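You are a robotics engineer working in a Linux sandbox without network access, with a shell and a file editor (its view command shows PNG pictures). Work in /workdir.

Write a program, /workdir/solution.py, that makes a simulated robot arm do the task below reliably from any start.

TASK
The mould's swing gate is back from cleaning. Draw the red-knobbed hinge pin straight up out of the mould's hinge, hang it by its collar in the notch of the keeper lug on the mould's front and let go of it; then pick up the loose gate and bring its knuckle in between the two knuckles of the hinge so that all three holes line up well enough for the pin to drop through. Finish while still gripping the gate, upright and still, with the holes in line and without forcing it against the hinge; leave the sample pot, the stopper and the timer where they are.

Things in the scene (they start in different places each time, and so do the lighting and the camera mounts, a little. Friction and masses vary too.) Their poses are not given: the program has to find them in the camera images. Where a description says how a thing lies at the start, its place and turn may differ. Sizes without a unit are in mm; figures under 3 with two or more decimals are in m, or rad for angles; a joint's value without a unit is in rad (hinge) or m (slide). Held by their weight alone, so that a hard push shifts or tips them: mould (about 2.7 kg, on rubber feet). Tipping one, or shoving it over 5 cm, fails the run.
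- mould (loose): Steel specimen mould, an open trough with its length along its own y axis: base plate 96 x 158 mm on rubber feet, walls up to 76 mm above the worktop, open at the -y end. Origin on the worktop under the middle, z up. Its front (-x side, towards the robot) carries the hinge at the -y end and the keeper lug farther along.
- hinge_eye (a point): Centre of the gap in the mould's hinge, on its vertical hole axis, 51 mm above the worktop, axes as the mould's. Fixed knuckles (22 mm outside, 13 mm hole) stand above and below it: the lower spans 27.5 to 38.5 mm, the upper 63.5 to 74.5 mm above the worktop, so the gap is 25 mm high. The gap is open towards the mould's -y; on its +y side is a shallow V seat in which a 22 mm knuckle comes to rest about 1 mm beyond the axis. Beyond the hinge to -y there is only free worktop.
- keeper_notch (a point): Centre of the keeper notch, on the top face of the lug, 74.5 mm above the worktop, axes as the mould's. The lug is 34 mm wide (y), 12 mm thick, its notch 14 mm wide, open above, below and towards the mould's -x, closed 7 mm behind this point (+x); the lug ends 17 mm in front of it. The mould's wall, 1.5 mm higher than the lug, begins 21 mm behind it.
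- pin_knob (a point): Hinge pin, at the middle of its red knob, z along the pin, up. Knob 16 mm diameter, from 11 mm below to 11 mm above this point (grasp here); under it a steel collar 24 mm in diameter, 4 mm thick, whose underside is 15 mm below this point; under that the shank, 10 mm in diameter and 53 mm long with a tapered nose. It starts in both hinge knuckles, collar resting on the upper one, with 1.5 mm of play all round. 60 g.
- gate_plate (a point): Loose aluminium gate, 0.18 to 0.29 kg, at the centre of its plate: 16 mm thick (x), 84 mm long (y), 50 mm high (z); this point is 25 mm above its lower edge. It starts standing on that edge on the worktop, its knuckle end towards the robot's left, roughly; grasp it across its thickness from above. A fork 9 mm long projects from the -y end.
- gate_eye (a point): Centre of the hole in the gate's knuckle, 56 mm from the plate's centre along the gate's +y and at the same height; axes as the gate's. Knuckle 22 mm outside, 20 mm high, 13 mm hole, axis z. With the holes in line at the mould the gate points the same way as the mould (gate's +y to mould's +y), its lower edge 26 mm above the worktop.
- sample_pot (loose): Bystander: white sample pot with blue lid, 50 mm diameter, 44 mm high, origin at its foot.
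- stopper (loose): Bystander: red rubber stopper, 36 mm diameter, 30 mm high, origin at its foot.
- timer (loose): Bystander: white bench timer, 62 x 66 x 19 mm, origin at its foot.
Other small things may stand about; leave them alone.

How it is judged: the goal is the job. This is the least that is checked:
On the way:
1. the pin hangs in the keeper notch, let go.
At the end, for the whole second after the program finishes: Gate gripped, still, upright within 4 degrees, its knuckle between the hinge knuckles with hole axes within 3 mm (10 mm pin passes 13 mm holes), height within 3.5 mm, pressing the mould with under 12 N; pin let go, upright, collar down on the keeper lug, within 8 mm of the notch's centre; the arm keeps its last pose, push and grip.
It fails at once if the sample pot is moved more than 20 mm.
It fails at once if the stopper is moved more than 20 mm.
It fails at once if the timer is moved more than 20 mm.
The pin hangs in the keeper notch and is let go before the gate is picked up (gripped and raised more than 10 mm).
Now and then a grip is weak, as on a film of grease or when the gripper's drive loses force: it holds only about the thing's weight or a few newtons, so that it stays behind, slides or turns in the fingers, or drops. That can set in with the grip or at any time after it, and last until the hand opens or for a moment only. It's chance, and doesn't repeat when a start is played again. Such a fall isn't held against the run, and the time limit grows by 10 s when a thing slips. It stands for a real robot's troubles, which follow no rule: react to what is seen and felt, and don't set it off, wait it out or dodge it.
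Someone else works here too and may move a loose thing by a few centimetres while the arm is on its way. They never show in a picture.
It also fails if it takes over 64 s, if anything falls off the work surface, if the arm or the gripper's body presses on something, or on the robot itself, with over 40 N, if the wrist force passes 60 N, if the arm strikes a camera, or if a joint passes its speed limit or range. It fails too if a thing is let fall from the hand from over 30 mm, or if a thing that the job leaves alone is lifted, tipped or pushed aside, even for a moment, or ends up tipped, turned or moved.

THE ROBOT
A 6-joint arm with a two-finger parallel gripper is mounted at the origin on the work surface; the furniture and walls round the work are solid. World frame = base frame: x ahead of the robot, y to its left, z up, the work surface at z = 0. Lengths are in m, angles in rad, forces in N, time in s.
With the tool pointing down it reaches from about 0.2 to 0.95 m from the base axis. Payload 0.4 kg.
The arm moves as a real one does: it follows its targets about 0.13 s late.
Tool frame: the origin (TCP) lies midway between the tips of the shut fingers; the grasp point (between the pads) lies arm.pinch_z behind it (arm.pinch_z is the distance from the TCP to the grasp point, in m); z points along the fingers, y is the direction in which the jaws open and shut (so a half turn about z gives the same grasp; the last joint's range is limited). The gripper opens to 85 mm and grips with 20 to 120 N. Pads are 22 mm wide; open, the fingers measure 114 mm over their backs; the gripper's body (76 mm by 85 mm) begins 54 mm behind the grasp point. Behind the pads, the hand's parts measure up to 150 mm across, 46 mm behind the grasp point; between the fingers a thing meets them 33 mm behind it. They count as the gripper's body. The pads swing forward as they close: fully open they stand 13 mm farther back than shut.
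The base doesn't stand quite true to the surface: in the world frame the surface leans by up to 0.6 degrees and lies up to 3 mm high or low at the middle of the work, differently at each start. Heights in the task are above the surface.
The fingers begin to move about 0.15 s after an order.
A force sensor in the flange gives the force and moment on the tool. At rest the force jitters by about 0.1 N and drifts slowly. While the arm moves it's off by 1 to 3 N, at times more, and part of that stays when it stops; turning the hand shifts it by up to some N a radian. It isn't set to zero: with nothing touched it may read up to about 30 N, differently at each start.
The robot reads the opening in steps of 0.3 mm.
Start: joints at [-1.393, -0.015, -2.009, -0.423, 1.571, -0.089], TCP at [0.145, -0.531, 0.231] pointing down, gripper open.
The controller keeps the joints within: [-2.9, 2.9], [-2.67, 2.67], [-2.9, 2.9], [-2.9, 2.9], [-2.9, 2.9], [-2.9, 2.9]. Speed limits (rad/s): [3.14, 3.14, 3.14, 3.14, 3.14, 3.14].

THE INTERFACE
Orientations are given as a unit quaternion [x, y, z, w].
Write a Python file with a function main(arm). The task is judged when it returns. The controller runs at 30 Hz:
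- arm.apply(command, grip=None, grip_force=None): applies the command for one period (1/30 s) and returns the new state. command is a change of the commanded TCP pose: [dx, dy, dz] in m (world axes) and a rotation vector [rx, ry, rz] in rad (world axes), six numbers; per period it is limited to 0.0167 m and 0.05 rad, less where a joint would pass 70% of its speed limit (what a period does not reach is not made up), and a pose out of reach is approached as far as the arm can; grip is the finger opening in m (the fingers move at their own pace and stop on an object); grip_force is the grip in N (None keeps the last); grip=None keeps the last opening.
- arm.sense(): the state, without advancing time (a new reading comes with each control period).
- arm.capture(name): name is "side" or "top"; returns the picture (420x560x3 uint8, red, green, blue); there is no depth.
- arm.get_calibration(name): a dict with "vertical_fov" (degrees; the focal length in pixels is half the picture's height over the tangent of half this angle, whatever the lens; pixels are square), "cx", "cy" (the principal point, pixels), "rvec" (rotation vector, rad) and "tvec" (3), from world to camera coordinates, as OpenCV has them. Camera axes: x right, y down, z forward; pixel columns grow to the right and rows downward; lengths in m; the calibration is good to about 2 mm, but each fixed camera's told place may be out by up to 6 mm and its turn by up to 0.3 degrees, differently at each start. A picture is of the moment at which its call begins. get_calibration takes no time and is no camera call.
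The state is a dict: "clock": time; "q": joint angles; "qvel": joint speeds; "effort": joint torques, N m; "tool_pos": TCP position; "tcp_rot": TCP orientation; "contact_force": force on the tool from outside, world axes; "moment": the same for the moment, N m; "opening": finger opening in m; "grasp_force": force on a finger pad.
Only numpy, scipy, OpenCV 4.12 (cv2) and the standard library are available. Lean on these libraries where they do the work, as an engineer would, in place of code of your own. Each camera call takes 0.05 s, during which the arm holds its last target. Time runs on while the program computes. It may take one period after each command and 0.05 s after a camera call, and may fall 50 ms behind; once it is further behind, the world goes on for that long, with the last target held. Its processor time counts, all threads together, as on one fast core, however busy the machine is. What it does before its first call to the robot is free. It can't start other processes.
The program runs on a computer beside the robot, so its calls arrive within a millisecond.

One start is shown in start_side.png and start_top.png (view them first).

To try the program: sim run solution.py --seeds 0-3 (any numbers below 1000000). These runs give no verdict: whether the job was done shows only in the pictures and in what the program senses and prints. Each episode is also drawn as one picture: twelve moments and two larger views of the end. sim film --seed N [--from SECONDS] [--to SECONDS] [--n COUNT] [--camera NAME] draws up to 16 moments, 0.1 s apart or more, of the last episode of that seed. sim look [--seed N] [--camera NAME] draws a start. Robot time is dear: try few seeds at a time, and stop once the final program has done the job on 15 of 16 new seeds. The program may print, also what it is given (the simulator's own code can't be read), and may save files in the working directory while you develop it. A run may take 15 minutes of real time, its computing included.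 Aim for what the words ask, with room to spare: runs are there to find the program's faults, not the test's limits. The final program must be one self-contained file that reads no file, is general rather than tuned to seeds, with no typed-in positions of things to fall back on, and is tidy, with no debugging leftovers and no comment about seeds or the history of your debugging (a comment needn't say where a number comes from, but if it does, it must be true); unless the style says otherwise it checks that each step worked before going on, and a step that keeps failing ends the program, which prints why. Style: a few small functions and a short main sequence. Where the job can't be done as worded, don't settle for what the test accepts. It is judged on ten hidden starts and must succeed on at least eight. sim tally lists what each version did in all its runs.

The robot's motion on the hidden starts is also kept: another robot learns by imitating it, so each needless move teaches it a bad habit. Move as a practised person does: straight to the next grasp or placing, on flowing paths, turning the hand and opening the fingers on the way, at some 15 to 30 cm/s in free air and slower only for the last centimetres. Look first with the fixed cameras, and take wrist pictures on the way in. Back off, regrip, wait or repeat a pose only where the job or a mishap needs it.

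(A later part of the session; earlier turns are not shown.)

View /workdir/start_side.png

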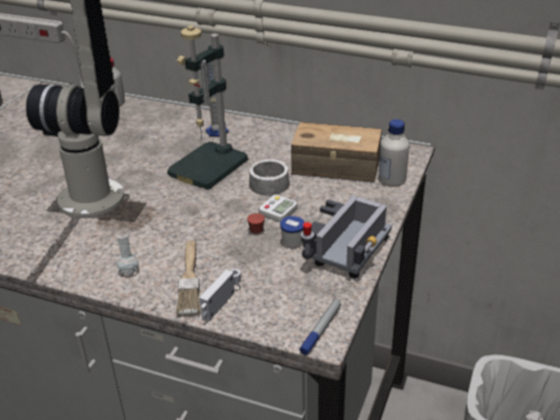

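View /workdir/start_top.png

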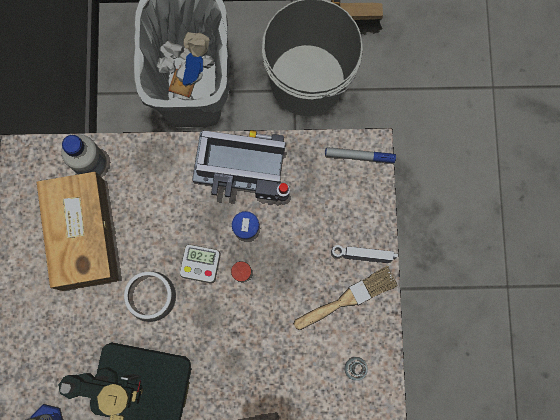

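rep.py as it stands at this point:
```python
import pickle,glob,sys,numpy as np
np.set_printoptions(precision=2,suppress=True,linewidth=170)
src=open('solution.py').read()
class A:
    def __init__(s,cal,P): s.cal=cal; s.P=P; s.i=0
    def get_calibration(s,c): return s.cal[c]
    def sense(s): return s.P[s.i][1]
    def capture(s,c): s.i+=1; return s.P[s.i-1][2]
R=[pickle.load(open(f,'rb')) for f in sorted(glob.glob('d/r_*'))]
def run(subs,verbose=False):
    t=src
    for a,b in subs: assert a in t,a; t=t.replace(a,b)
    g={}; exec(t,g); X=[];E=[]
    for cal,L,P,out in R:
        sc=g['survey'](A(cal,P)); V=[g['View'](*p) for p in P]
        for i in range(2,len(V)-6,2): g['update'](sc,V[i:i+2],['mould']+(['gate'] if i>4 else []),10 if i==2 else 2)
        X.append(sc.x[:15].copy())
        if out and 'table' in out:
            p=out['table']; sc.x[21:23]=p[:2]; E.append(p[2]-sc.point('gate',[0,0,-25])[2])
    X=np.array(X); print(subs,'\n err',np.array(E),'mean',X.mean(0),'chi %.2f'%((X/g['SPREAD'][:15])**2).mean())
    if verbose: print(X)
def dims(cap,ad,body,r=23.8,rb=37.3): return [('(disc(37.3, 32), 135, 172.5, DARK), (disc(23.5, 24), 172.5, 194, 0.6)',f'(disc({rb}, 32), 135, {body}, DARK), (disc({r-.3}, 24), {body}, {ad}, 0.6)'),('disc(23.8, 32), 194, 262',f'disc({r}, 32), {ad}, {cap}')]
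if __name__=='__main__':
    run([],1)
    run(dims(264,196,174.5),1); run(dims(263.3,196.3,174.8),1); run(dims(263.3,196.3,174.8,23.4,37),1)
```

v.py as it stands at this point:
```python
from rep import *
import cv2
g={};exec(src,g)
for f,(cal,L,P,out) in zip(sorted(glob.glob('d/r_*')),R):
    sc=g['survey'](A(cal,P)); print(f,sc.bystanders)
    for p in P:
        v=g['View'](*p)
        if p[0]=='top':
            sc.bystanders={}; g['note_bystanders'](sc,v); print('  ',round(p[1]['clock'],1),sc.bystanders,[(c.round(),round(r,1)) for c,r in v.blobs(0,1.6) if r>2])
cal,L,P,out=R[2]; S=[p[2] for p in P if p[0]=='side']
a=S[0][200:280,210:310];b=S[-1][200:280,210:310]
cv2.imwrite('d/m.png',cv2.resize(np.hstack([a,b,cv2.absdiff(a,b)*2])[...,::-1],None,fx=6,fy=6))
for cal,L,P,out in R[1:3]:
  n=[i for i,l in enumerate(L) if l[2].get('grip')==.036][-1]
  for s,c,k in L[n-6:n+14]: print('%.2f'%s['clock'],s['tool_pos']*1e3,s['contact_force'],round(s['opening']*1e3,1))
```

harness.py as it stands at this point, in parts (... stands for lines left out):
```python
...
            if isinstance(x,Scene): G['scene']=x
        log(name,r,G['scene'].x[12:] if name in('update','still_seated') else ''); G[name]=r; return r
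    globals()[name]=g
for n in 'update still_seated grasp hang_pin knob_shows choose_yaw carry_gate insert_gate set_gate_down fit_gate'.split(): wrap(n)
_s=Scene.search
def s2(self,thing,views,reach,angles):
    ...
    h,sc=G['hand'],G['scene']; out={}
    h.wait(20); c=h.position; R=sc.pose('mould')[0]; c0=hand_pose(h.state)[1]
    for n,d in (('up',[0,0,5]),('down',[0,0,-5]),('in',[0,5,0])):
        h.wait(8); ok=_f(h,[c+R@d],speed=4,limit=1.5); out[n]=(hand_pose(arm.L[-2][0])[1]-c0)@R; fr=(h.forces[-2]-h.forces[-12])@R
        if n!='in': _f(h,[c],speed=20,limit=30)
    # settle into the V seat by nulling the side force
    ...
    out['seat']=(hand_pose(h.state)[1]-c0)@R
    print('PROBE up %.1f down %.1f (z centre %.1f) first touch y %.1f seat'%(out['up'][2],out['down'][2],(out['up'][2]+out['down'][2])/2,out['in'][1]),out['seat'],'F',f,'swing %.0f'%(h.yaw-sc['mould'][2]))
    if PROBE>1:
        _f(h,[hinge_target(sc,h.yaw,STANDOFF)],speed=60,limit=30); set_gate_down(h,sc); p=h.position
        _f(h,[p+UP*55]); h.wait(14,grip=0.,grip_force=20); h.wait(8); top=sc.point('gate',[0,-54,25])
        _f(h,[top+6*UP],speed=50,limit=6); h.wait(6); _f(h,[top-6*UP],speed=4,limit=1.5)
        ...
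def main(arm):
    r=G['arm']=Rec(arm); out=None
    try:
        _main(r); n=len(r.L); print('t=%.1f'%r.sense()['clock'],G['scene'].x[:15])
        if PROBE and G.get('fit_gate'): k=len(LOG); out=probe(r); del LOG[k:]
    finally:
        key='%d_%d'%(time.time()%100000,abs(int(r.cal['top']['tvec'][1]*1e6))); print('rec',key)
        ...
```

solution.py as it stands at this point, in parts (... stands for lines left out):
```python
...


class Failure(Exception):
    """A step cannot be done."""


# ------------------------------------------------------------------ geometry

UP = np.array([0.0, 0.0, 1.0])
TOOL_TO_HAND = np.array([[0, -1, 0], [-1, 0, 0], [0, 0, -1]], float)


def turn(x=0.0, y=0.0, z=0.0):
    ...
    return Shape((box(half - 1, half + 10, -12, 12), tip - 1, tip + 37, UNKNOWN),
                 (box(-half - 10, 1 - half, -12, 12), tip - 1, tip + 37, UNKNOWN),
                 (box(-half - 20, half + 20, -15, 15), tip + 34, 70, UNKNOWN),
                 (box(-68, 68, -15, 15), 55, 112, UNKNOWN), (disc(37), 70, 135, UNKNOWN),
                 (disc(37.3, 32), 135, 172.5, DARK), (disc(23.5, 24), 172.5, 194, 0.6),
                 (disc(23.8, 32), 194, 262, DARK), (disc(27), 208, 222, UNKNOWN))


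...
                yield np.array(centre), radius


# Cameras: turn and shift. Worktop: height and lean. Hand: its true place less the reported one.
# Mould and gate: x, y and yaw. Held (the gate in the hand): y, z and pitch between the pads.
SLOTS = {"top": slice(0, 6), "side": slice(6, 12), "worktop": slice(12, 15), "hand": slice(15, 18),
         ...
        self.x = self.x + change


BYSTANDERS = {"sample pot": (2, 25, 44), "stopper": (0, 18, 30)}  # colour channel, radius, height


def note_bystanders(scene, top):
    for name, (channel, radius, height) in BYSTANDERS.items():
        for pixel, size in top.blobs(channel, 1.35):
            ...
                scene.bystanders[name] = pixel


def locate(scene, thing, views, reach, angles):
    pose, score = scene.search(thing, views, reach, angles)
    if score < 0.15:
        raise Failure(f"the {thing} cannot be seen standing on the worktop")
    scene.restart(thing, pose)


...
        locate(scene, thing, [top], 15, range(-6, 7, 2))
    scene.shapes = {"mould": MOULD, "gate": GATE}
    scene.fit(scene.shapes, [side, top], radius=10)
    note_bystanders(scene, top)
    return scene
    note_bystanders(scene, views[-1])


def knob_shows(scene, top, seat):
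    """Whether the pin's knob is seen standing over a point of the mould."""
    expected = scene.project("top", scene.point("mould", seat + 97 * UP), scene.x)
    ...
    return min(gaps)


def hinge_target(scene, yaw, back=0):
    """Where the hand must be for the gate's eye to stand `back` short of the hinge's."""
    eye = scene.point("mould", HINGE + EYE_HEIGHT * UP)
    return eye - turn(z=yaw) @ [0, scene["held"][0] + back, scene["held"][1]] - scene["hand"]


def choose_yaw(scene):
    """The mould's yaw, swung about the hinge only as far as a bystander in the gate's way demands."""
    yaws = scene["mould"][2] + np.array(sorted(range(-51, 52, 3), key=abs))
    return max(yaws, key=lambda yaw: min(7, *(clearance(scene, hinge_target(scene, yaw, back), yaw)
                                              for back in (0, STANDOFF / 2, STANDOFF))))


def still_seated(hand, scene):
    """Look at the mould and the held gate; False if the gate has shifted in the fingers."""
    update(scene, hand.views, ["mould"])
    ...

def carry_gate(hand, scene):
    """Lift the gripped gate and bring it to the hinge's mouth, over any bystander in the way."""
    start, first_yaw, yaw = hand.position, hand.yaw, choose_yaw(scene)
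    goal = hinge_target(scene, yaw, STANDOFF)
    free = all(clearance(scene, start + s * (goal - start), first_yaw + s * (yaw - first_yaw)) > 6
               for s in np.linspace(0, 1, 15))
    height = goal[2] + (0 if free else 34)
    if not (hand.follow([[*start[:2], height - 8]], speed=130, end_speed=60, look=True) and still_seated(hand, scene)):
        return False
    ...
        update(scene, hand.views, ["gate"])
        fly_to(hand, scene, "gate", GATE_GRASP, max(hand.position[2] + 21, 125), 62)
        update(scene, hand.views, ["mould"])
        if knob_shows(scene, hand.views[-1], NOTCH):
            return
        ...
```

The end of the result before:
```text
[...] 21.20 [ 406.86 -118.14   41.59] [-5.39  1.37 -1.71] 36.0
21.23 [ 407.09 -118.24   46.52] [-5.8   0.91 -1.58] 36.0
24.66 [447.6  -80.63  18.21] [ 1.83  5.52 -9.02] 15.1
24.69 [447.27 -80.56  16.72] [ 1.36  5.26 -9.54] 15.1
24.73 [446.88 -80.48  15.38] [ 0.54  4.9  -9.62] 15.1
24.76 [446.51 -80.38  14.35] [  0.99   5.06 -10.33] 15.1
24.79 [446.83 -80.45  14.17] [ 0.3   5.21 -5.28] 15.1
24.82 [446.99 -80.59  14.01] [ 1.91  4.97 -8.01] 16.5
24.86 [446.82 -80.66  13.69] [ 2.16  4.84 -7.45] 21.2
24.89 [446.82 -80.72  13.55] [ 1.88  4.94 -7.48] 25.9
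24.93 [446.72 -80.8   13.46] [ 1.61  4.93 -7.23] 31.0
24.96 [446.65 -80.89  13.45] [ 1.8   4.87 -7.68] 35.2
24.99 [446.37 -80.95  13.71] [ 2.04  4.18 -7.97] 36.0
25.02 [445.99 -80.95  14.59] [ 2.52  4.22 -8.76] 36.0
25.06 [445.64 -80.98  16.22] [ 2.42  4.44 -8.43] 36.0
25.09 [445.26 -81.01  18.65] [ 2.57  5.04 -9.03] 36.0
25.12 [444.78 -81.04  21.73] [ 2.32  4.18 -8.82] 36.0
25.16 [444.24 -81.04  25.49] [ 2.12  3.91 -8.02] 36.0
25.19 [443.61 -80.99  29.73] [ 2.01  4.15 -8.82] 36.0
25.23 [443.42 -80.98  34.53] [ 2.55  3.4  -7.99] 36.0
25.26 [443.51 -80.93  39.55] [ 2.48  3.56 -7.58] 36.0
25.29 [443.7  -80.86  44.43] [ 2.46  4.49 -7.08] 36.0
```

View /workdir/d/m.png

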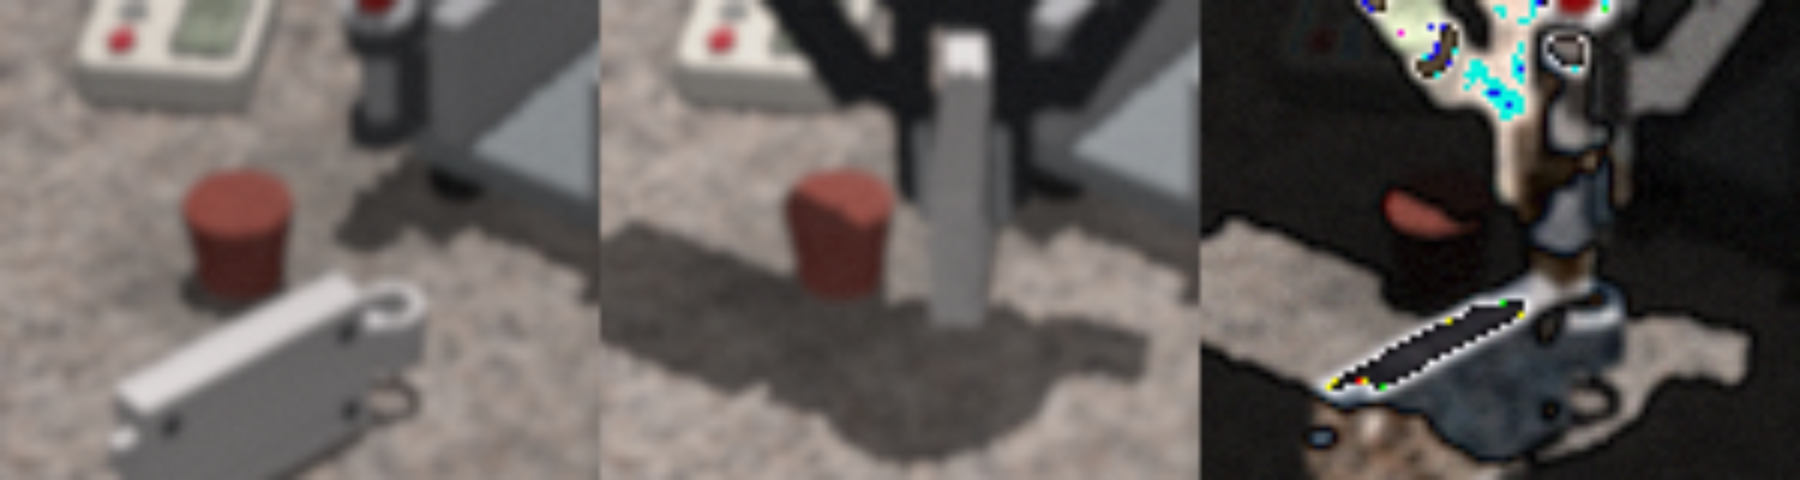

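```bash
cd /workdir; cat > v.py <<'E'
import cv2,numpy as np
from rep import R
def blue(im):
    im=im.astype(int); m=((im[...,2]>1.35*im[...,:2].max(-1)+8)).astype(np.uint8); n,l,st,ce=cv2.connectedComponentsWithStats(m); k=1+st[1:,4].argmax(); return st[k],ce[k].round(1)
for cal,L,P,out in R:
    S=[p[2] for p in P if p[0]=='side']; print(blue(S[0]),blue(S[-1]))
import subprocess
ims=[]
for s,T in ((4,24.8),(12,30.3),(0,28.8),(3,25.1)):
    f=subprocess.check_output(f'sim film --seed {s} --from 0 --to {T} --n 2 --camera side',shell=True).decode().split()[-1]; im=cv2.imread(f); print(im.shape); h,w=im.shape[:2]
    w=h*4//3; a,b=im[:,:w],im[:,w:2*w]
    ims.append(cv2.resize(cv2.absdiff(a,b)[h//3:h*5//6,w//3:w*5//6],None,fx=4,fy=4)*2)
cv2.imwrite('d/m.png',np.vstack([np.hstack(ims[:2]),np.hstack(ims[2:])]))
E
python3 v.py
```

View /workdir/d/m.png

```text
(array([324, 257,  26,  18, 271], dtype=int32), array([336. , 266.2])) (array([324, 256,  26,  19, 290], dtype=int32), array([335.9, 265.6]))
(array([235, 261,  26,  17, 246], dtype=int32), array([247.6, 269.5])) (array([235, 260,  26,  18, 279], dtype=int32), array([247.4, 269. ]))
(array([332, 249,  27,  18, 269], dtype=int32), array([345. , 258.3])) (array([333, 249,  26,  18, 268], dtype=int32), array([345. , 258.2]))
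(array([298, 245,  25,  17, 256], dtype=int32), array([309.6, 253.4])) (array([298, 245,  25,  17, 272], dtype=int32), array([309.8, 253.1]))
(450, 1200, 3)
(450, 1200, 3)
(450, 1200, 3)
(450, 1200, 3)
```

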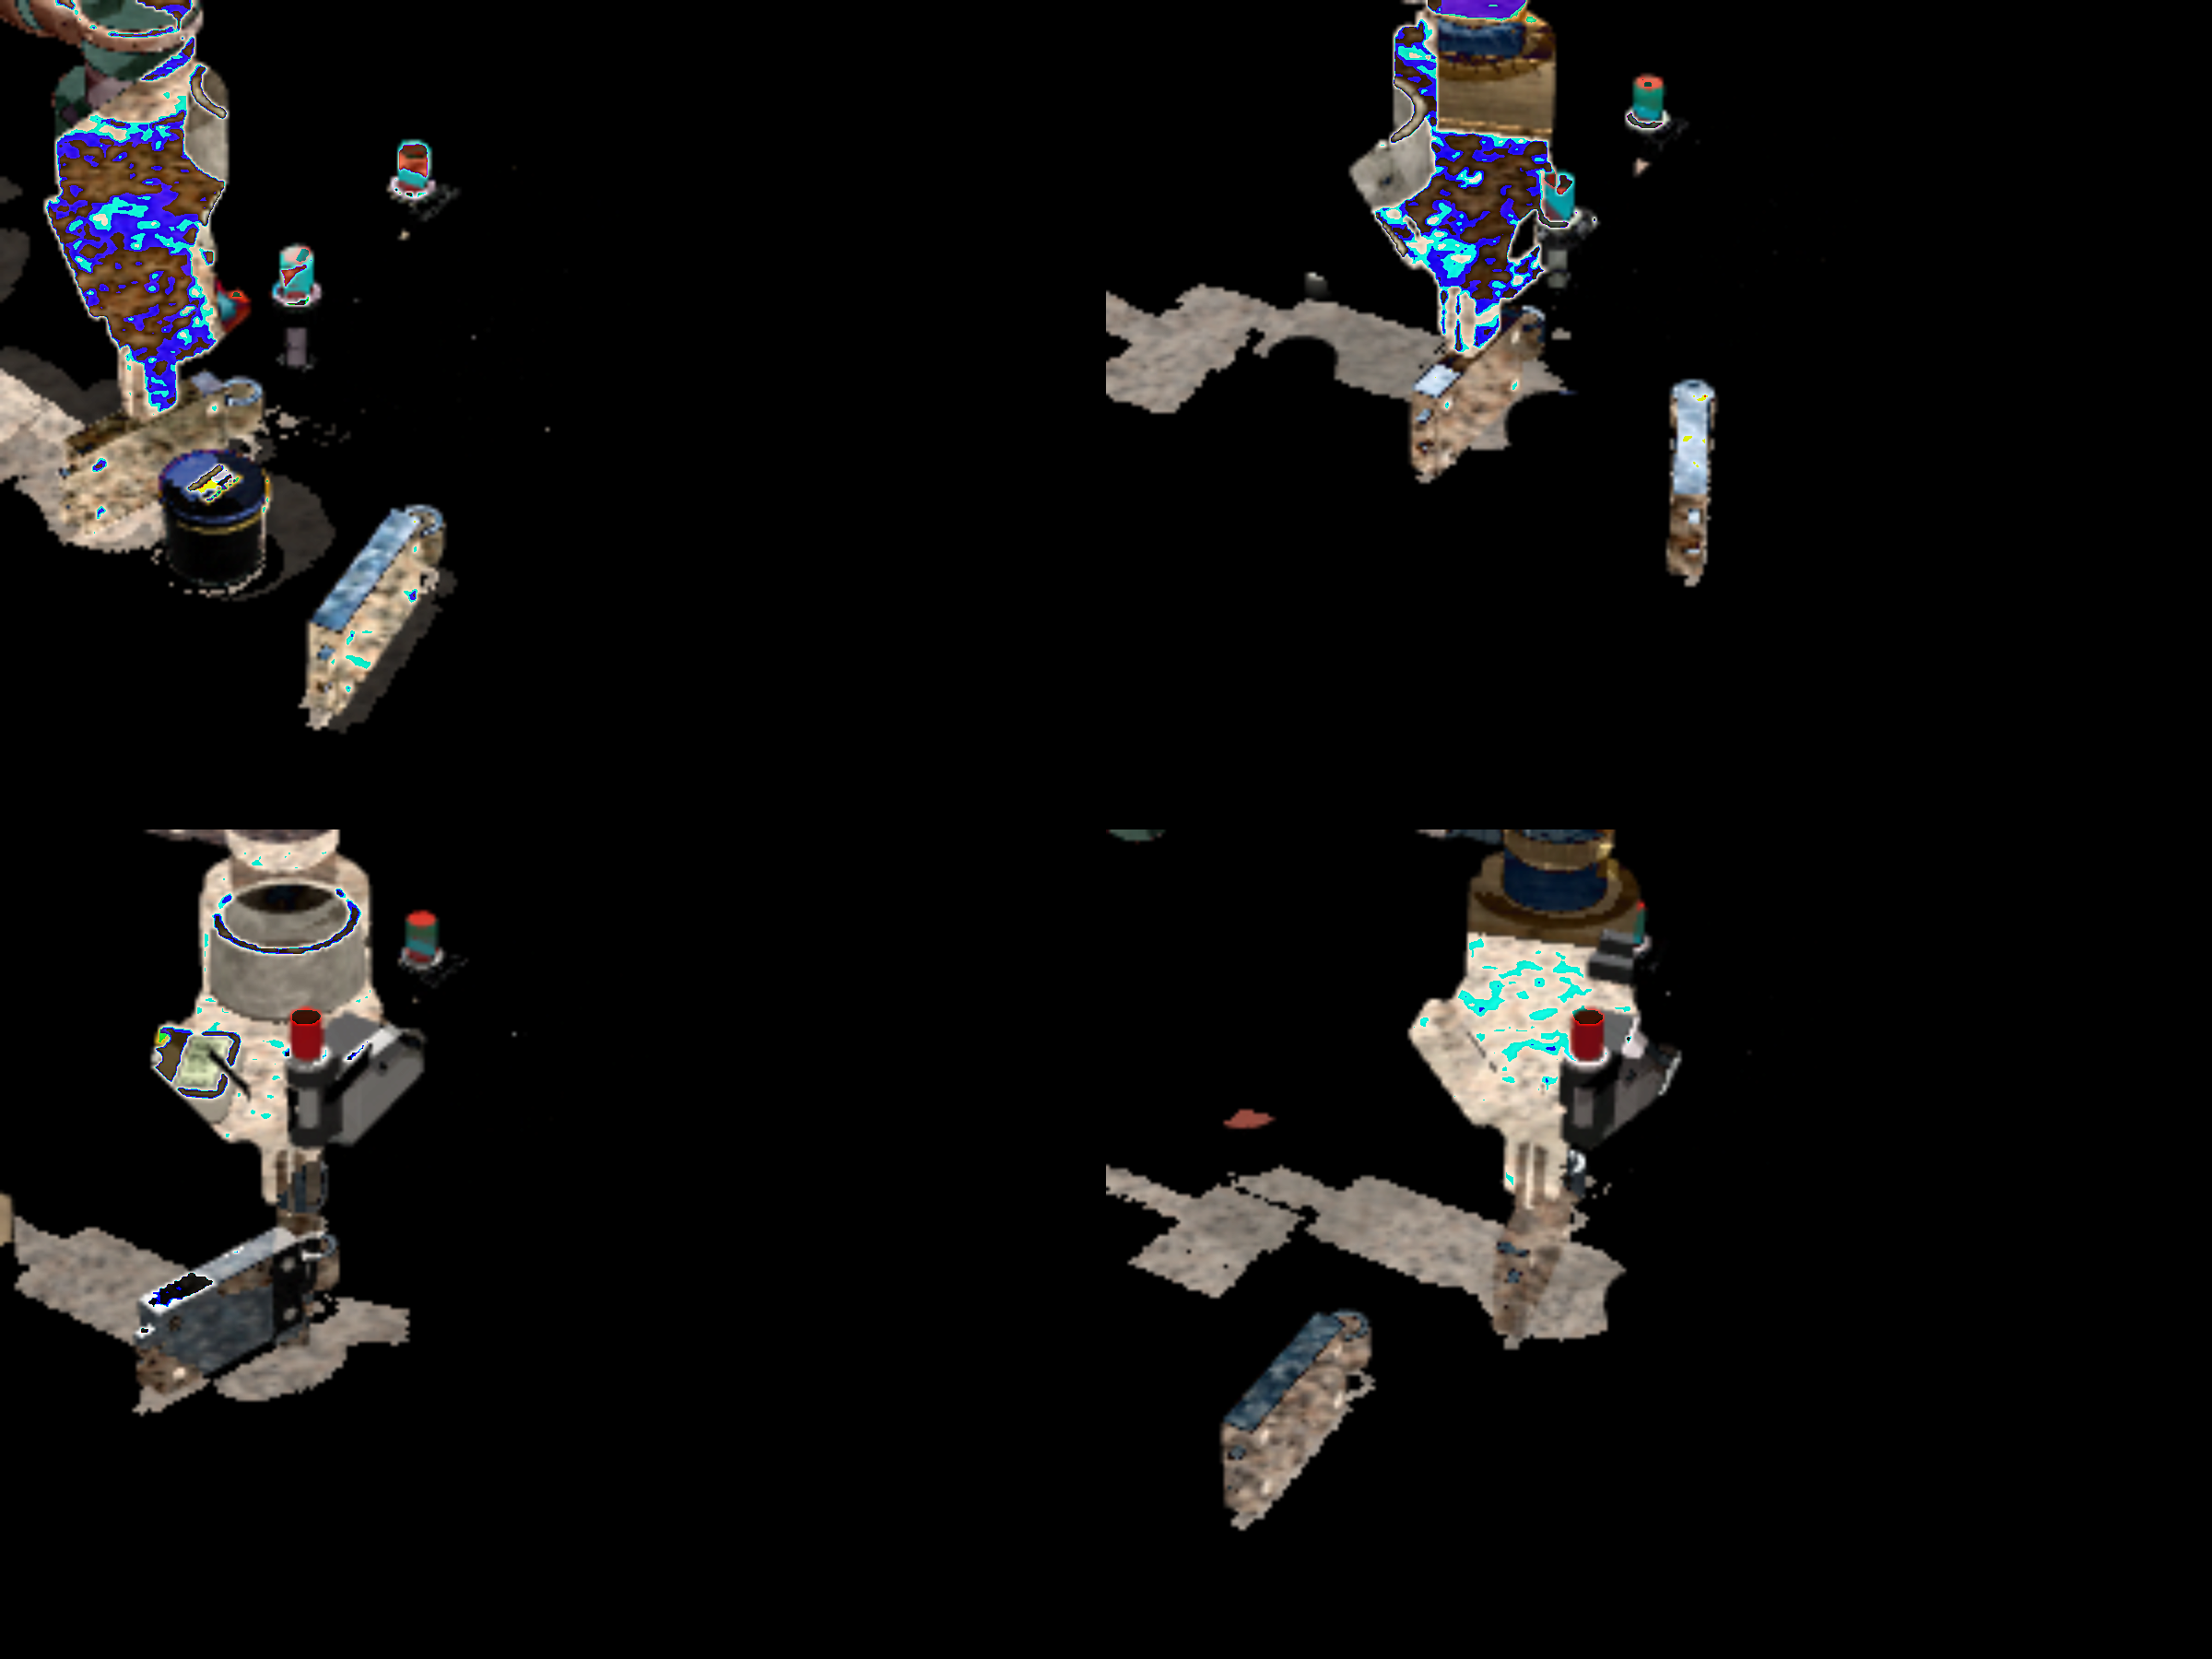

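```bash
cd /workdir; python3 - <<'E'
s=open('solution.py').read()
def rep(a,b):
    global s
    assert a in s,a; s=s.replace(a,b)
rep("(disc(37.3, 32), 135, 172.5, DARK), (disc(23.5, 24), 172.5, 194, 0.6)","(disc(37.1, 32), 137, 175, DARK), (disc(23.2, 24), 175, 196.5, 0.6)")
rep("(disc(23.8, 32), 194, 262, DARK), (disc(27), 208, 222, UNKNOWN)","(disc(23.5, 32), 196.5, 263.5, DARK), (disc(27), 210, 224, UNKNOWN)")
rep("(disc(37), 70, 135, UNKNOWN)","(disc(37), 70, 137, UNKNOWN)")
a=s.index("    def blobs"); b=s.index("# Cameras: turn")
s=s[:a]+'''    def tinted(self, channel):
        """Mask of where one colour channel clearly outweighs the others."""
        planes = list(cv2.split(cv2.blur(self.picture, (3, 3))))
        return np.uint8(planes.pop(channel) > 1.4 * np.maximum(*planes) + 8)


'''+s[b:]
a=s.index("BYSTANDERS = "); b=s.index("def locate")
s=s[:a]+'''RED, BLUE = 0, 2
BYSTANDERS = {"sample pot": (BLUE, 25, 44), "stopper": (RED, 18, 30)}  # colour, radius, height


def note_bystanders(scene, top):
    """Remember where the round tops of those too tall for the gate to pass over were last seen."""
    for name, (colour, radius, height) in BYSTANDERS.items():
        for contour in cv2.findContours(top.tinted(colour), cv2.RETR_EXTERNAL, cv2.CHAIN_APPROX_NONE)[0]:
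            pixel, size = cv2.minEnclosingCircle(contour)
            centre, rim = (scene.unproject("top", np.add(pixel, [shift, 0]), height) for shift in (0, size))
            if abs(np.linalg.norm(rim - centre) - radius) < 2.5 and cv2.contourArea(contour) > 1.8 * size ** 2:
                scene.bystanders[name] = np.array(pixel)


'''+s[b:]
a=s.index("def knob_shows")
s=s[:a]+'''def knob_shows(scene, view, seat):
    """Whether the pin's red knob is seen standing over a point of the mould."""
    column, row = np.rint(scene.project(view.camera, scene.point("mould", seat + 95 * UP), scene.x)).astype(int)
    return view.tinted(RED)[row - 2:row + 3, column - 2:column + 3].mean() > 0.5


# ------------------------------------------------------------------ moving

PERIOD, LAG, ACCELERATION, TURN_RATE = 1 / 30, 0.125, 700.0, 50.0
START_TARGET = np.array([145.0, -531.0, 231.0])  # the TCP's commanded position at the start
OPENING = 29  # of the fingers round the knob and the gate, which are both 16 mm thick


class Hand:
    """Moves the downward-pointing hand along smooth paths, and stops it when something is amiss."""

    def __init__(self, arm):
        self.arm, self.state = arm, arm.sense()
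        self.position, self.yaw, self.speed = START_TARGET, heading(hand_pose(self.state)[0]), 0.0
        self.sent = [(self.state["clock"], *self.position)]
        self.forces = [self.state["contact_force"]]
        self.least_grip = None  # while carrying: the grip force below which to stop
        self.views = []

    def step(self, position, yaw, **grip):
        """One control period. On slow, free stretches the arm's following error is trimmed away."""
        move = position - self.position
        if self.speed < 70 and np.linalg.norm(self.forces[-1] - np.median(self.forces[-20:], 0)) < 2:
            times, *path = np.transpose(self.sent[-12:])
            due = [np.interp(self.state["clock"] - LAG, times, axis) for axis in path]
            move = move + 0.05 * np.clip(due - hand_pose(self.state)[1], -1, 1)
        self.state = self.arm.apply([*move / 1000, 0, 0, np.radians(yaw - self.yaw)], **grip)
        self.position, self.yaw = position, yaw
        self.sent.append((self.state["clock"], *position))
        self.forces.append(self.state["contact_force"])

    def follow(self, waypoints, yaw=None, speed=260, end_speed=0, limit=15, blend=15, look=False, **grip):
        """Pass through the waypoints, rounding the corners; with `look`, take both pictures near the end.

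        Returns False if it stopped short: for a force over the limit, or because the grip has failed.
        """
        corners = np.array([self.position, *waypoints])
        marks = np.r_[0, np.cumsum(np.linalg.norm(np.diff(corners, axis=0), axis=1) + 1e-6)]
        length, along = marks[-1], np.linspace(0, marks[-1], int(marks[-1]) + 2)
        path = np.pad([np.interp(along, marks, axis) for axis in corners.T], ((0, 0), (blend, blend)),
                      "reflect", reflect_type="odd")
        path = uniform_filter1d(path, 2 * blend + 1)[:, blend:-blend]
        first_yaw, swing = self.yaw, 0 if yaw is None else yaw - self.yaw
        speed = min(speed, TURN_RATE * length / (abs(swing) + 1e-6))
        self.speed = min(self.speed, speed) if swing else self.speed
        cameras, self.views = ["side", "top"] if look else [], []
        zero, done, change = np.median(self.forces[-7:], 0), 0.0, ACCELERATION * PERIOD
        while done < length or cameras:
            braking = np.sqrt(end_speed ** 2 + 1.5 * ACCELERATION * (length - done))
            self.speed = min(max(speed, self.speed - change), self.speed + change, braking)
            done = min(length, done + self.speed * PERIOD)
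            share = done / length
            self.step(np.array([np.interp(done, along, axis) for axis in path]),
                      first_yaw + swing * share ** 2 * (3 - 2 * share), **grip)
            bumped = np.linalg.norm(self.forces[-1] - zero) > limit
            if bumped or (self.least_grip is not None and not self.holds(self.least_grip)):
                self.halt(1.0 if bumped else 0.4)
                return False
            if cameras and length - done <= 0.1 * self.speed * (len(cameras) - 1):
                camera = cameras.pop(0)
                self.views.append(View(camera, self.arm.sense(), self.arm.capture(camera)))
        self.speed = min(self.speed, end_speed)
        return True

    def halt(self, share):
        """Stop, taking back a share of the target's lead on the hand."""
        back = share * (hand_pose(self.state)[1] - self.position)
        periods = int(np.linalg.norm(back) / 12) + 1
        for _ in range(periods):
            self.step(self.position + back / periods, self.yaw)
        self.speed = 0.0

    def wait(self, periods, **grip):
        self.speed = 0.0
        for _ in range(periods):
            self.step(self.position, self.yaw, **grip)

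    def holds(self, force=0):
        return 0.012 < self.state["opening"] < 0.019 and self.state["grasp_force"] >= force

    def close(self, force):
        for _ in range(20):
            self.wait(1, grip=0.0, grip_force=force)
            if self.holds(0.7 * force):
                self.least_grip = 0
                return True
        return False

    def release(self):
        self.least_grip = None
        for _ in range(20):
            self.wait(1, grip=OPENING / 1000)
            if self.state["opening"] > 0.021:
                break


# ------------------------------------------------------------------ the job

ATTEMPTS = 4
HINGE, NOTCH = np.array([0.0, 0.0, 0.0]), np.array([-8.0, 108.0, 0.0])  # the pin's two seats on the mould
EYE_HEIGHT, PIN_LIFT = 51, 78
STANDOFF = 34  # of the gate's eye from the hinge axis before it goes in
# For each thing: the TCP's place in its frame when gripping, the hover above that, and the grip force.
GRASPS = {"mould": (HINGE + 84 * UP, 38, 30), "gate": (np.array([0.0, -54.0, -11.0]), 62, 70)}


def require(ok, why):
    if not ok:
        raise Failure(why)


def approach(hand, scene):
    """Come most of the way to the pin, showing the hand to both cameras."""
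    way = scene.point("mould", HINGE + 140 * UP) - hand.position
    goal = hand.position + way * (1 - 130 / np.linalg.norm(way))
    require(hand.follow([goal], scene["mould"][2], end_speed=220, look=True, grip=OPENING / 1000),
            "the hand met something on its way to the mould")
    update(scene, hand.views, ["mould"], radius=10)


def fly_to(hand, scene, thing, height, blend=30):
    """Travel at the height to hover over a grasp, look on the way down, and follow the thing if it has moved."""
    point, hover, _ = GRASPS[thing]
    for _ in range(ATTEMPTS):
        target = scene.point(thing, point) + hover * UP
        height = max(height, target[2])
        path = [[*hand.position[:2], max(height, hand.position[2])], [*target[:2], height], target]
        require(hand.follow(path, scene[thing][2], end_speed=50, blend=blend, look=True),
                f"the hand met something on its way to the {thing}")
        update(scene, hand.views, [thing])
        if np.linalg.norm((scene.point(thing, point) - target)[:2]) < 10 and abs(scene[thing][2] - hand.yaw) < 6:
            return
        height = 0
    raise Failure(f"the {thing} does not stay in one place")


def grasp(hand, scene, thing):
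    point, hover, force = GRASPS[thing]
    target = scene.point(thing, point)
    arrived = hand.follow([target + 0.65 * hover * UP, target], scene[thing][2], 120, limit=10, blend=8)
    return arrived and hand.close(force)


def hang_pin(hand, scene):
    """Draw the gripped pin and lower it into the notch until its collar lands. False if it slips out."""
    offset = hand.position - scene.point("mould", HINGE)
    for aside in (0, 3, -3):
        spot = NOTCH + [0, aside, 0]
        above = scene.point("mould", spot) + offset + PIN_LIFT * UP
        if hand.follow([[*hand.position[:2], above[2]], above, above - 12 * UP], None, 200, 70, blend=12, look=True):
            update(scene, hand.views, ["mould"])
            seat = scene.point("mould", spot) + offset
            for rises, speed, end_speed, limit in (((61, 18), 100, 35, 7), ((3,), 35, 14, 5), ((-4,), 14, 0, 3)):
                if not hand.follow([seat + rise * UP for rise in rises], None, speed, end_speed, limit, blend=3):
                    break
            if hand.holds() and hand.position[2] < seat[2] + 20:
                return True
        if not hand.holds():
            return False
    raise Failure("the pin is caught, or does not go into the notch")


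def stow_pin(hand, scene):
    """Move the pin from the hinge to the keeper; if it slips back into the hinge, take it again."""
    for attempt in range(ATTEMPTS):
        fly_to(hand, scene, "mould", 130 if attempt else 140)
        if attempt and not knob_shows(scene, hand.views[0], HINGE):
            return
        hung = grasp(hand, scene, "mould") and hang_pin(hand, scene)
        hand.release()
        if hung:
            return
    raise Failure("the pin cannot be drawn from the hinge")


def go_to_gate(hand, scene):
    """Leave the pin and hover over the gate, from where the keeper can be checked."""
    require(hand.follow([hand.position + 26 * UP], end_speed=130, look=True), "the hand is caught on the pin")
    update(scene, hand.views, ["gate"])
    fly_to(hand, scene, "gate", 128)
    update(scene, hand.views, ["mould"])
    require(knob_shows(scene, hand.views[1], NOTCH), "the pin is not in the keeper; it must have fallen")


def clearance(scene, position, yaw):
    """The least level gap from the bystanders to the held gate and to the fingers, were they to open."""
    gaps = [np.inf]
    for name, pixel in scene.bystanders.items():
        _, radius, height = BYSTANDERS[name]
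        centre = (scene.unproject("top", pixel, height) - position)[:2] @ turn(z=yaw)[:2, :2]
        boxes = [([0, scene["held"][0] - 48], [8, 59])]
        if position[2] < height + 7:
            boxes.append(([0, 0], [OPENING / 2 + 14.5, 11]))
        gaps += [np.linalg.norm(np.maximum(abs(centre - middle) - half, 0)) - radius for middle, half in boxes]
    return min(gaps)


def hinge_target(scene, yaw, back=0):
    """Where the hand must be for the gate's eye to stand `back` short of the hinge's."""
    eye = scene.point("mould", HINGE + EYE_HEIGHT * UP)
    return eye - turn(z=yaw) @ [0, scene["held"][0] + back, scene["held"][1]] - scene["hand"]


def choose_yaw(scene):
    """The mould's yaw, swung about the hinge only as far as a bystander in the gate's way demands."""
    def room(yaw):
        way_in = [hinge_target(scene, yaw, back) for back in (0, STANDOFF / 2, STANDOFF)]
        return min(6, *(clearance(scene, position, yaw) for position in way_in + [way_in[-1] - 26 * UP]))

    return max(scene["mould"][2] + np.array(sorted(range(-51, 52, 3), key=abs)), key=room)


def still_gripped(hand, scene):
    """Look at the mould and the held gate; False if the gate has shifted in the fingers."""
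    update(scene, hand.views, ["mould"])
    _, anywhere = scene.search("held", hand.views, 30, range(-18, 19, 3))
    _, in_place = scene.search("held", hand.views, 1.5, (-1, 0, 1))
    if in_place < max(0.1, 0.75 * anywhere):
        return False
    scene.fit(["held"], hand.views)
    return True


def carry_gate(hand, scene):
    """Lift the gripped gate and bring it to the hinge's mouth, over any bystander in the way."""
    start, first_yaw, yaw = hand.position, hand.yaw, choose_yaw(scene)
    goal = hinge_target(scene, yaw, STANDOFF)
    raised = np.array([*start[:2], goal[2]])
    free = all(clearance(scene, raised + s * (goal - raised), first_yaw + s * (yaw - first_yaw)) > 3
               for s in np.linspace(0, 1, 15))
    extra = (0 if free else 34) * UP
    hand.least_grip = 25
    if not (hand.follow([raised + extra - 8 * UP], None, 130, 60, look=True) and still_gripped(hand, scene)):
        return False
    hand.least_grip = 25 if free else 0  # there is no putting it down over a bystander
    arrived = hand.follow([raised + extra, goal + extra, goal], yaw, 220, blend=10, look=True)
    hand.least_grip = 25
    return arrived


def line_up_gate(hand, scene):
    """Check the grip at the hinge's mouth, and follow the mould if it has moved."""
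    for _ in range(ATTEMPTS):
        if not still_gripped(hand, scene):
            return False
        if np.linalg.norm(hinge_target(scene, hand.yaw, STANDOFF) - hand.position) < 6:
            return True
        yaw = choose_yaw(scene)
        if not hand.follow([hinge_target(scene, yaw, STANDOFF)], yaw, 120, limit=8, look=True):
            return False
    return False


def insert_gate(hand, scene):
    """Slide the knuckle in between the hinge's and check that the holes are in line; if not, draw it back."""
    mouth, home = (hinge_target(scene, hand.yaw, back) for back in (27, 0))
    if not hand.follow([mouth, home], speed=35, limit=5, blend=4) and np.linalg.norm(home - hand.position) < 3:
        hand.follow([hand.position - turn(z=hand.yaw)[:, 1]], speed=10, limit=30)  # ease off the V seat
    hand.wait(2)
    if (hand.follow([hand.position], look=True) and still_gripped(hand, scene)
            and np.linalg.norm(hinge_target(scene, hand.yaw) - hand_pose(hand.state)[1]) < 2.5):
        return True
    hand.least_grip = None
    hand.follow([hinge_target(scene, hand.yaw, STANDOFF)], speed=60, limit=25)
    return False


def set_gate_down(hand, scene):
    """Stand the gate on the worktop under the hand, and note where it should now be."""
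    eye = hand.position + turn(z=hand.yaw)[:, 1] * scene["held"][0]
    scene.restart("gate", [*eye[:2], hand.yaw])
    scene.shapes = {"mould": MOULD, "gate": GATE}
    hand.least_grip = None
    if hand.holds():
        hand.follow([scene.point("gate", GRASPS["gate"][0]) - UP], speed=40, limit=6)


def fit_gate(hand, scene):
    """Pick up the gate and hold it in the hinge; after a slip or a miss, stand it down and take it again."""
    for _ in range(ATTEMPTS):
        if grasp(hand, scene, "gate"):
            (rotation, position), (gate_rotation, eye) = hand_pose(hand.state), scene.pose("gate")
            pitch = np.degrees(np.arcsin((rotation.T @ gate_rotation)[2, 1]))
            scene.restart("held", [*((eye - position) @ rotation)[1:], pitch])
            scene.shapes = {"mould": MOULD, "held": GATE}
            if carry_gate(hand, scene) and line_up_gate(hand, scene) and insert_gate(hand, scene):
                return
            set_gate_down(hand, scene)
        hand.release()
        fly_to(hand, scene, "gate", 0, blend=5)
    raise Failure("the gate keeps slipping, or does not go into the hinge")


def main(arm):
    try:
        scene = survey(arm)
        hand = Hand(arm)
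        approach(hand, scene)
        stow_pin(hand, scene)
        go_to_gate(hand, scene)
        fit_gate(hand, scene)
        print("Done: the pin hangs in the keeper and the gate's hole is in line with the hinge's.")
    except Failure as failure:
        print(f"Stopped: {failure}.")
'''
rep('''    if score < 0.15:
        raise Failure(f"the {thing} cannot be seen standing on the worktop")
''','''    require(score > 0.3, f"the {thing} cannot be seen standing on the worktop")
''')
rep('''def require(ok, why):
    if not ok:
        raise Failure(why)


''','')
rep('''    """A step cannot be done."""

''','''    """A step cannot be done."""


def require(ok, why):
    if not ok:
        raise Failure(why)

''')
rep('''        path = [[*hand.position[:2], max(height, hand.position[2])], [*target[:2], height], target]
''','''        path = [[*hand.position[:2], max(height, hand.position[2])], [*target[:2], height], target]
''')
open('solution.py','w').write(s)
h=open('harness.py').read()
h=h.replace("still_seated","still_gripped").replace("set_gate_down fit_gate'","set_gate_down fit_gate line_up_gate'").replace("G.get('fit_gate')","G.get('insert_gate')").replace("speed=4,limit=1.5); out[n]","speed=4,limit=2.5); out[n]")
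h=h.replace("set_gate_down(h,sc);","set_gate_down(h,sc); h.release();").replace("_main(r); n=len(r.L);","_main(r); n=len(r.L); print('tries: grasps',sum(' grasp ' in l for l in LOG));")
open('harness.py','w').write(h)
E
for s in $(seq 14 45); do f=$(sim look --seed $s --camera top | awk '{print $2}'); mv $f d/look_top_$s.png; done
cat > v.py <<'E'
from rep import *
import cv2
g={};exec(src,g); cal,L,P,out=R[0]; ims=[]
for s in range(2,46):
    im=cv2.imread(f'd/look_top_{s}.png')[...,::-1].copy(); top=g['View']('top',P[0][1],im); sc=g['Scene'](A(cal,P)); S=[]
    for thing,shape,span in (("mould",g['MOULD'],40),("gate",g['GATE'],60)):
        sc.shapes={thing:shape}; sc.restart(thing,[*sc.middle[:2],0])
        p,a=sc.search(thing,[top],270,range(-span,span+1,5)); sc.restart(thing,p); p,b=sc.search(thing,[top],15,range(-6,7,2)); sc.restart(thing,p); S+=[a,b]
    sc.shapes={"mould":g['MOULD'],"gate":g['GATE']}; sc.fit(sc.shapes,[top],3); g['note_bystanders'](sc,top)
    sc.x[24:26]=54,11; c=g['clearance'](sc,sc.point('gate',[0,-54,-11]),sc['gate'][2]); y=g['choose_yaw'](sc)
    Rm,pm=sc.pose('mould'); e=(sc.point('gate',[0,0,0])-pm)@Rm
    print(s,np.array(S),sc['mould'],sc['gate'],'eye',e[:2].round(),len(sc.bystanders),'clear %.0f swing %.0f room %.0f'%(c,y-sc['mould'][2],g['clearance'](sc,g['hinge_target'](sc,y,34)-[0,0,26],y)),g['knob_shows'](sc,top,g['HINGE']),g['knob_shows'](sc,top,g['NOTCH']))
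    if s>13:
        for t in sc.shapes:
            for q in sc.pixels(t,top,sc.edges(t,top)[0],sc.x): im[int(q[1]+.5),int(q[0]+.5)]=(0,255,0)
        ims.append(im[100:330,130:430,::-1])
cv2.imwrite('d/m.png',np.vstack([np.hstack(ims[i:i+7]) for i in range(0,28,7)]))
E
python3 v.py
```

View /workdir/d/m.png

```text
2 [0.52 0.59 0.7  0.75] [454.29  27.95 -13.15] [447.5  -24.49  -6.61] eye [  5. -53.] 2 clear 50 swing 0 room 30 True False
3 [0.48 0.58 0.67 0.75] [520.17  32.26   2.87] [ 468.   -158.02   -6.7 ] eye [ -62. -187.] 2 clear 106 swing 0 room 29 True False
4 [0.52 0.59 0.68 0.72] [421.35 -32.55 -13.66] [ 518.67 -120.05   -4.69] eye [115. -62.] 2 clear 40 swing -21 room 10 True False
5 [0.52 0.61 0.59 0.7 ] [461.42 -30.73  -7.13] [ 516.97 -143.38  -23.36] eye [  69. -105.] 2 clear 15 swing 6 room 10 True False
6 [0.51 0.59 0.58 0.7 ] [468.27  26.71  -6.2 ] [441.77 -52.2   26.77] eye [-18. -81.] 2 clear 38 swing 0 room 26 True False
7 [0.55 0.59 0.62 0.76] [484.04  74.91  -9.26] [ 449.52 -142.75  -27.88] eye [   1. -220.] 2 clear 106 swing 0 room 9 True False
8 [0.57 0.64 0.7  0.73] [500.57  36.08  10.47] [487.38 -31.55  -9.41] eye [-25. -64.] 2 clear 13 swing -15 room 7 True False
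9 [0.43 0.5  0.73 0.76] [536.41 -39.32   8.1 ] [ 503.26 -105.76  -14.41] eye [-42. -61.] 2 clear 39 swing -33 room 28 True False
10 [0.45 0.54 0.65 0.73] [445.09  60.39 -11.44] [ 412.72 -108.13  -11.95] eye [   2. -172.] 2 clear 115 swing 0 room 23 True False
11 [0.39 0.49 0.62 0.74] [395.58 -61.61 -17.38] [ 380.04 -146.76  -12.01] eye [ 11. -86.] 2 clear 117 swing 0 room 65 True False
12 [0.56 0.63 0.64 0.78] [498.25  69.73 -13.46] [588.07   2.51  11.95] eye [103. -44.] 2 clear 12 swing 0 room 9 True False
13 [0.49 0.55 0.75 0.78] [511.95 -68.76  -7.91] [ 469.63 -164.9    11.8 ] eye [ -29. -101.] 2 clear 32 swing -27 room 16 True False
14 [0.48 0.64 0.69 0.75] [457.37  50.86  13.11] [543.79 -70.34 -21.28] eye [  57. -138.] 2 clear 55 swing 39 room 14 True False
15 [0.54 0.58 0.56 0.68] [430.99 -32.83 -15.87] [ 429.08 -131.04   23.64] eye [ 25. -95.] 2 clear 111 swing 0 room 64 True False
16 [0.52 0.54 0.56 0.71] [506.28 -31.33  -5.81] [463.5  -86.81  18.27] eye [-37. -60.] 2 clear 47 swing 0 room 39 True False
17 [0.5  0.5  0.74 0.76] [515.36 -79.26  -4.41] [ 528.55 -153.02    4.12] eye [ 19. -73.] 2 clear 127 swing 0 room 83 True False
18 [0.52 0.59 0.7  0.74] [475.7   41.34 -14.75] [ 401.9  -128.07   20.66] eye [ -28. -183.] 2 clear 62 swing 0 room 59 True False
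19 [0.54 0.62 0.69 0.76] [479.58  73.01 -14.74] [ 485.01 -107.55    2.88] eye [  51. -173.] 2 clear 42 swing 0 room 18 True False
20 [0.47 0.5  0.61 0.59] [435.45 -39.34   1.  ] [455.17 112.52   0.52] eye [ 22. 151.] 2 clear 67 swing 0 room 30 True False
21 [0.46 0.49 0.7  0.71] [437.07 -29.3  -16.23] [ 487.52 -131.17   -0.16] eye [ 77. -84.] 2 clear 26 swing -27 room 10 True False
22 [0.53 0.6  0.6  0.71] [ 432.75 -117.19    3.6 ] [ 406.63 -160.32  -30.99] eye [-29. -41.] 2 clear 60 swing -6 room 10 True False
23 [0.5  0.54 0.76 0.81] [474.96 -11.67 -15.74] [416.96 -82.85 -14.46] eye [-37. -84.] 2 clear 73 swing 0 room 18 True False
24 [0.52 0.54 0.53 0.63] [530.91 -86.34  -0.51] [443.74 -36.32   8.35] eye [-88.  49.] 2 clear 71 swing 12 room 10 True False
25 [0.49 0.54 0.53 0.58] [510.88  25.78  -6.55] [547.14 130.3   -7.08] eye [ 24. 108.] 2 clear 86 swing 0 room 20 True False
26 [0.51 0.56 0.71 0.75] [506.44 -72.23   6.7 ] [ 407.78 -134.26   -5.94] eye [-105.  -50.] 2 clear 41 swing 6 room 12 True False
27 [0.49 0.51 0.67 0.7 ] [420.26 -82.09  -7.98] [581.62 -60.5  -20.02] eye [157.  44.] 2 clear 60 swing 0 room 69 True False
28 [0.48 0.55 0.7  0.75] [434.39  -8.79 -15.44] [486.73 -78.07  16.31] eye [ 69. -53.] 2 clear 61 swing 0 room 45 True False
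29 [0.57 0.61 0.73 0.79] [473.53 -95.09  -8.85] [ 408.46 -144.82    9.41] eye [-57. -59.] 2 clear 9 swing -33 room 11 True False
30 [0.54 0.58 0.7  0.72] [467.61 -55.53   1.43] [ 444.77 -111.46    4.81] eye [-24. -55.] 2 clear 102 swing 0 room 74 True False
31 [0.43 0.5  0.57 0.72] [486.95  14.02  -2.09] [ 465.6  -102.68   27.92] eye [ -17. -117.] 2 clear 56 swing 0 room 23 True False
32 [0.52 0.65 0.61 0.7 ] [452.8  65.9  -6.7] [471.82 -81.18  12.64] eye [  36. -144.] 2 clear 66 swing 0 room 31 True False
33 [0.49 0.55 0.64 0.73] [438.9   54.98  -8.71] [463.9  -99.7  -16.87] eye [  48. -149.] 2 clear 65 swing 0 room 12 True False
34 [0.53 0.57 0.68 0.72] [488.55 -78.5    6.03] [ 422.63 -125.4     6.24] eye [-70. -40.] 2 clear 52 swing -24 room 16 True False
35 [0.44 0.54 0.71 0.78] [532.73 -87.11  14.23] [428.43 -75.31 -18.79] eye [-98.  37.] 2 clear 54 swing 0 room 37 True False
36 [0.48 0.52 0.69 0.72] [401.33 -33.57  -3.49] [ 537.26 -149.16   -6.15] eye [ 143. -107.] 2 clear 80 swing 0 room 42 True False
37 [0.56 0.61 0.74 0.76] [426.91 -28.61   5.23] [ 479.12 -141.      5.04] eye [  42. -117.] 2 clear 90 swing 0 room 72 True False
38 [0.54 0.6  0.7  0.73] [428.   -74.24   3.94] [ 532.71 -147.24  -15.29] eye [ 99. -80.] 2 clear 25 swing 0 room 49 True False
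39 [0.58 0.64 0.69 0.73] [443.68 -56.49  -6.48] [ 544.75 -112.48    6.52] eye [107. -44.] 2 clear 41 swing 0 room 58 True False
40 [0.46 0.6  0.6  0.75] [442.1   28.61 -17.16] [ 412.04 -178.73  -35.24] eye [  32. -207.] 2 clear 121 swing 0 room 32 True False
41 [0.49 0.57 0.72 0.78] [510.45 -13.08  10.19] [ 438.74 -106.45   15.27] eye [-87. -79.] 2 clear 61 swing -30 room 13 True False
42 [0.49 0.52 0.65 0.74] [440.95 -26.2    4.45] [466.5  -81.05  26.87] eye [ 21. -57.] 2 clear 61 swing 0 room 62 True False
43 [0.48 0.58 0.69 0.8 ] [ 519.74 -146.51   12.18] [ 414.48 -110.09   25.72] eye [-95.  58.] 2 clear 87 swing 0 room 179 True False
44 [0.43 0.49 0.6  0.69] [522.48 -66.34  16.03] [ 394.45 -166.15   -7.44] eye [-151.  -61.] 2 clear 105 swing -24 room 25 True False
45 [0.43 0.51 0.69 0.75] [477.46 -62.54  10.54] [ 381.76 -126.52   13.55] eye [-106.  -45.] 2 clear 83 swing -36 room 27 True False
```

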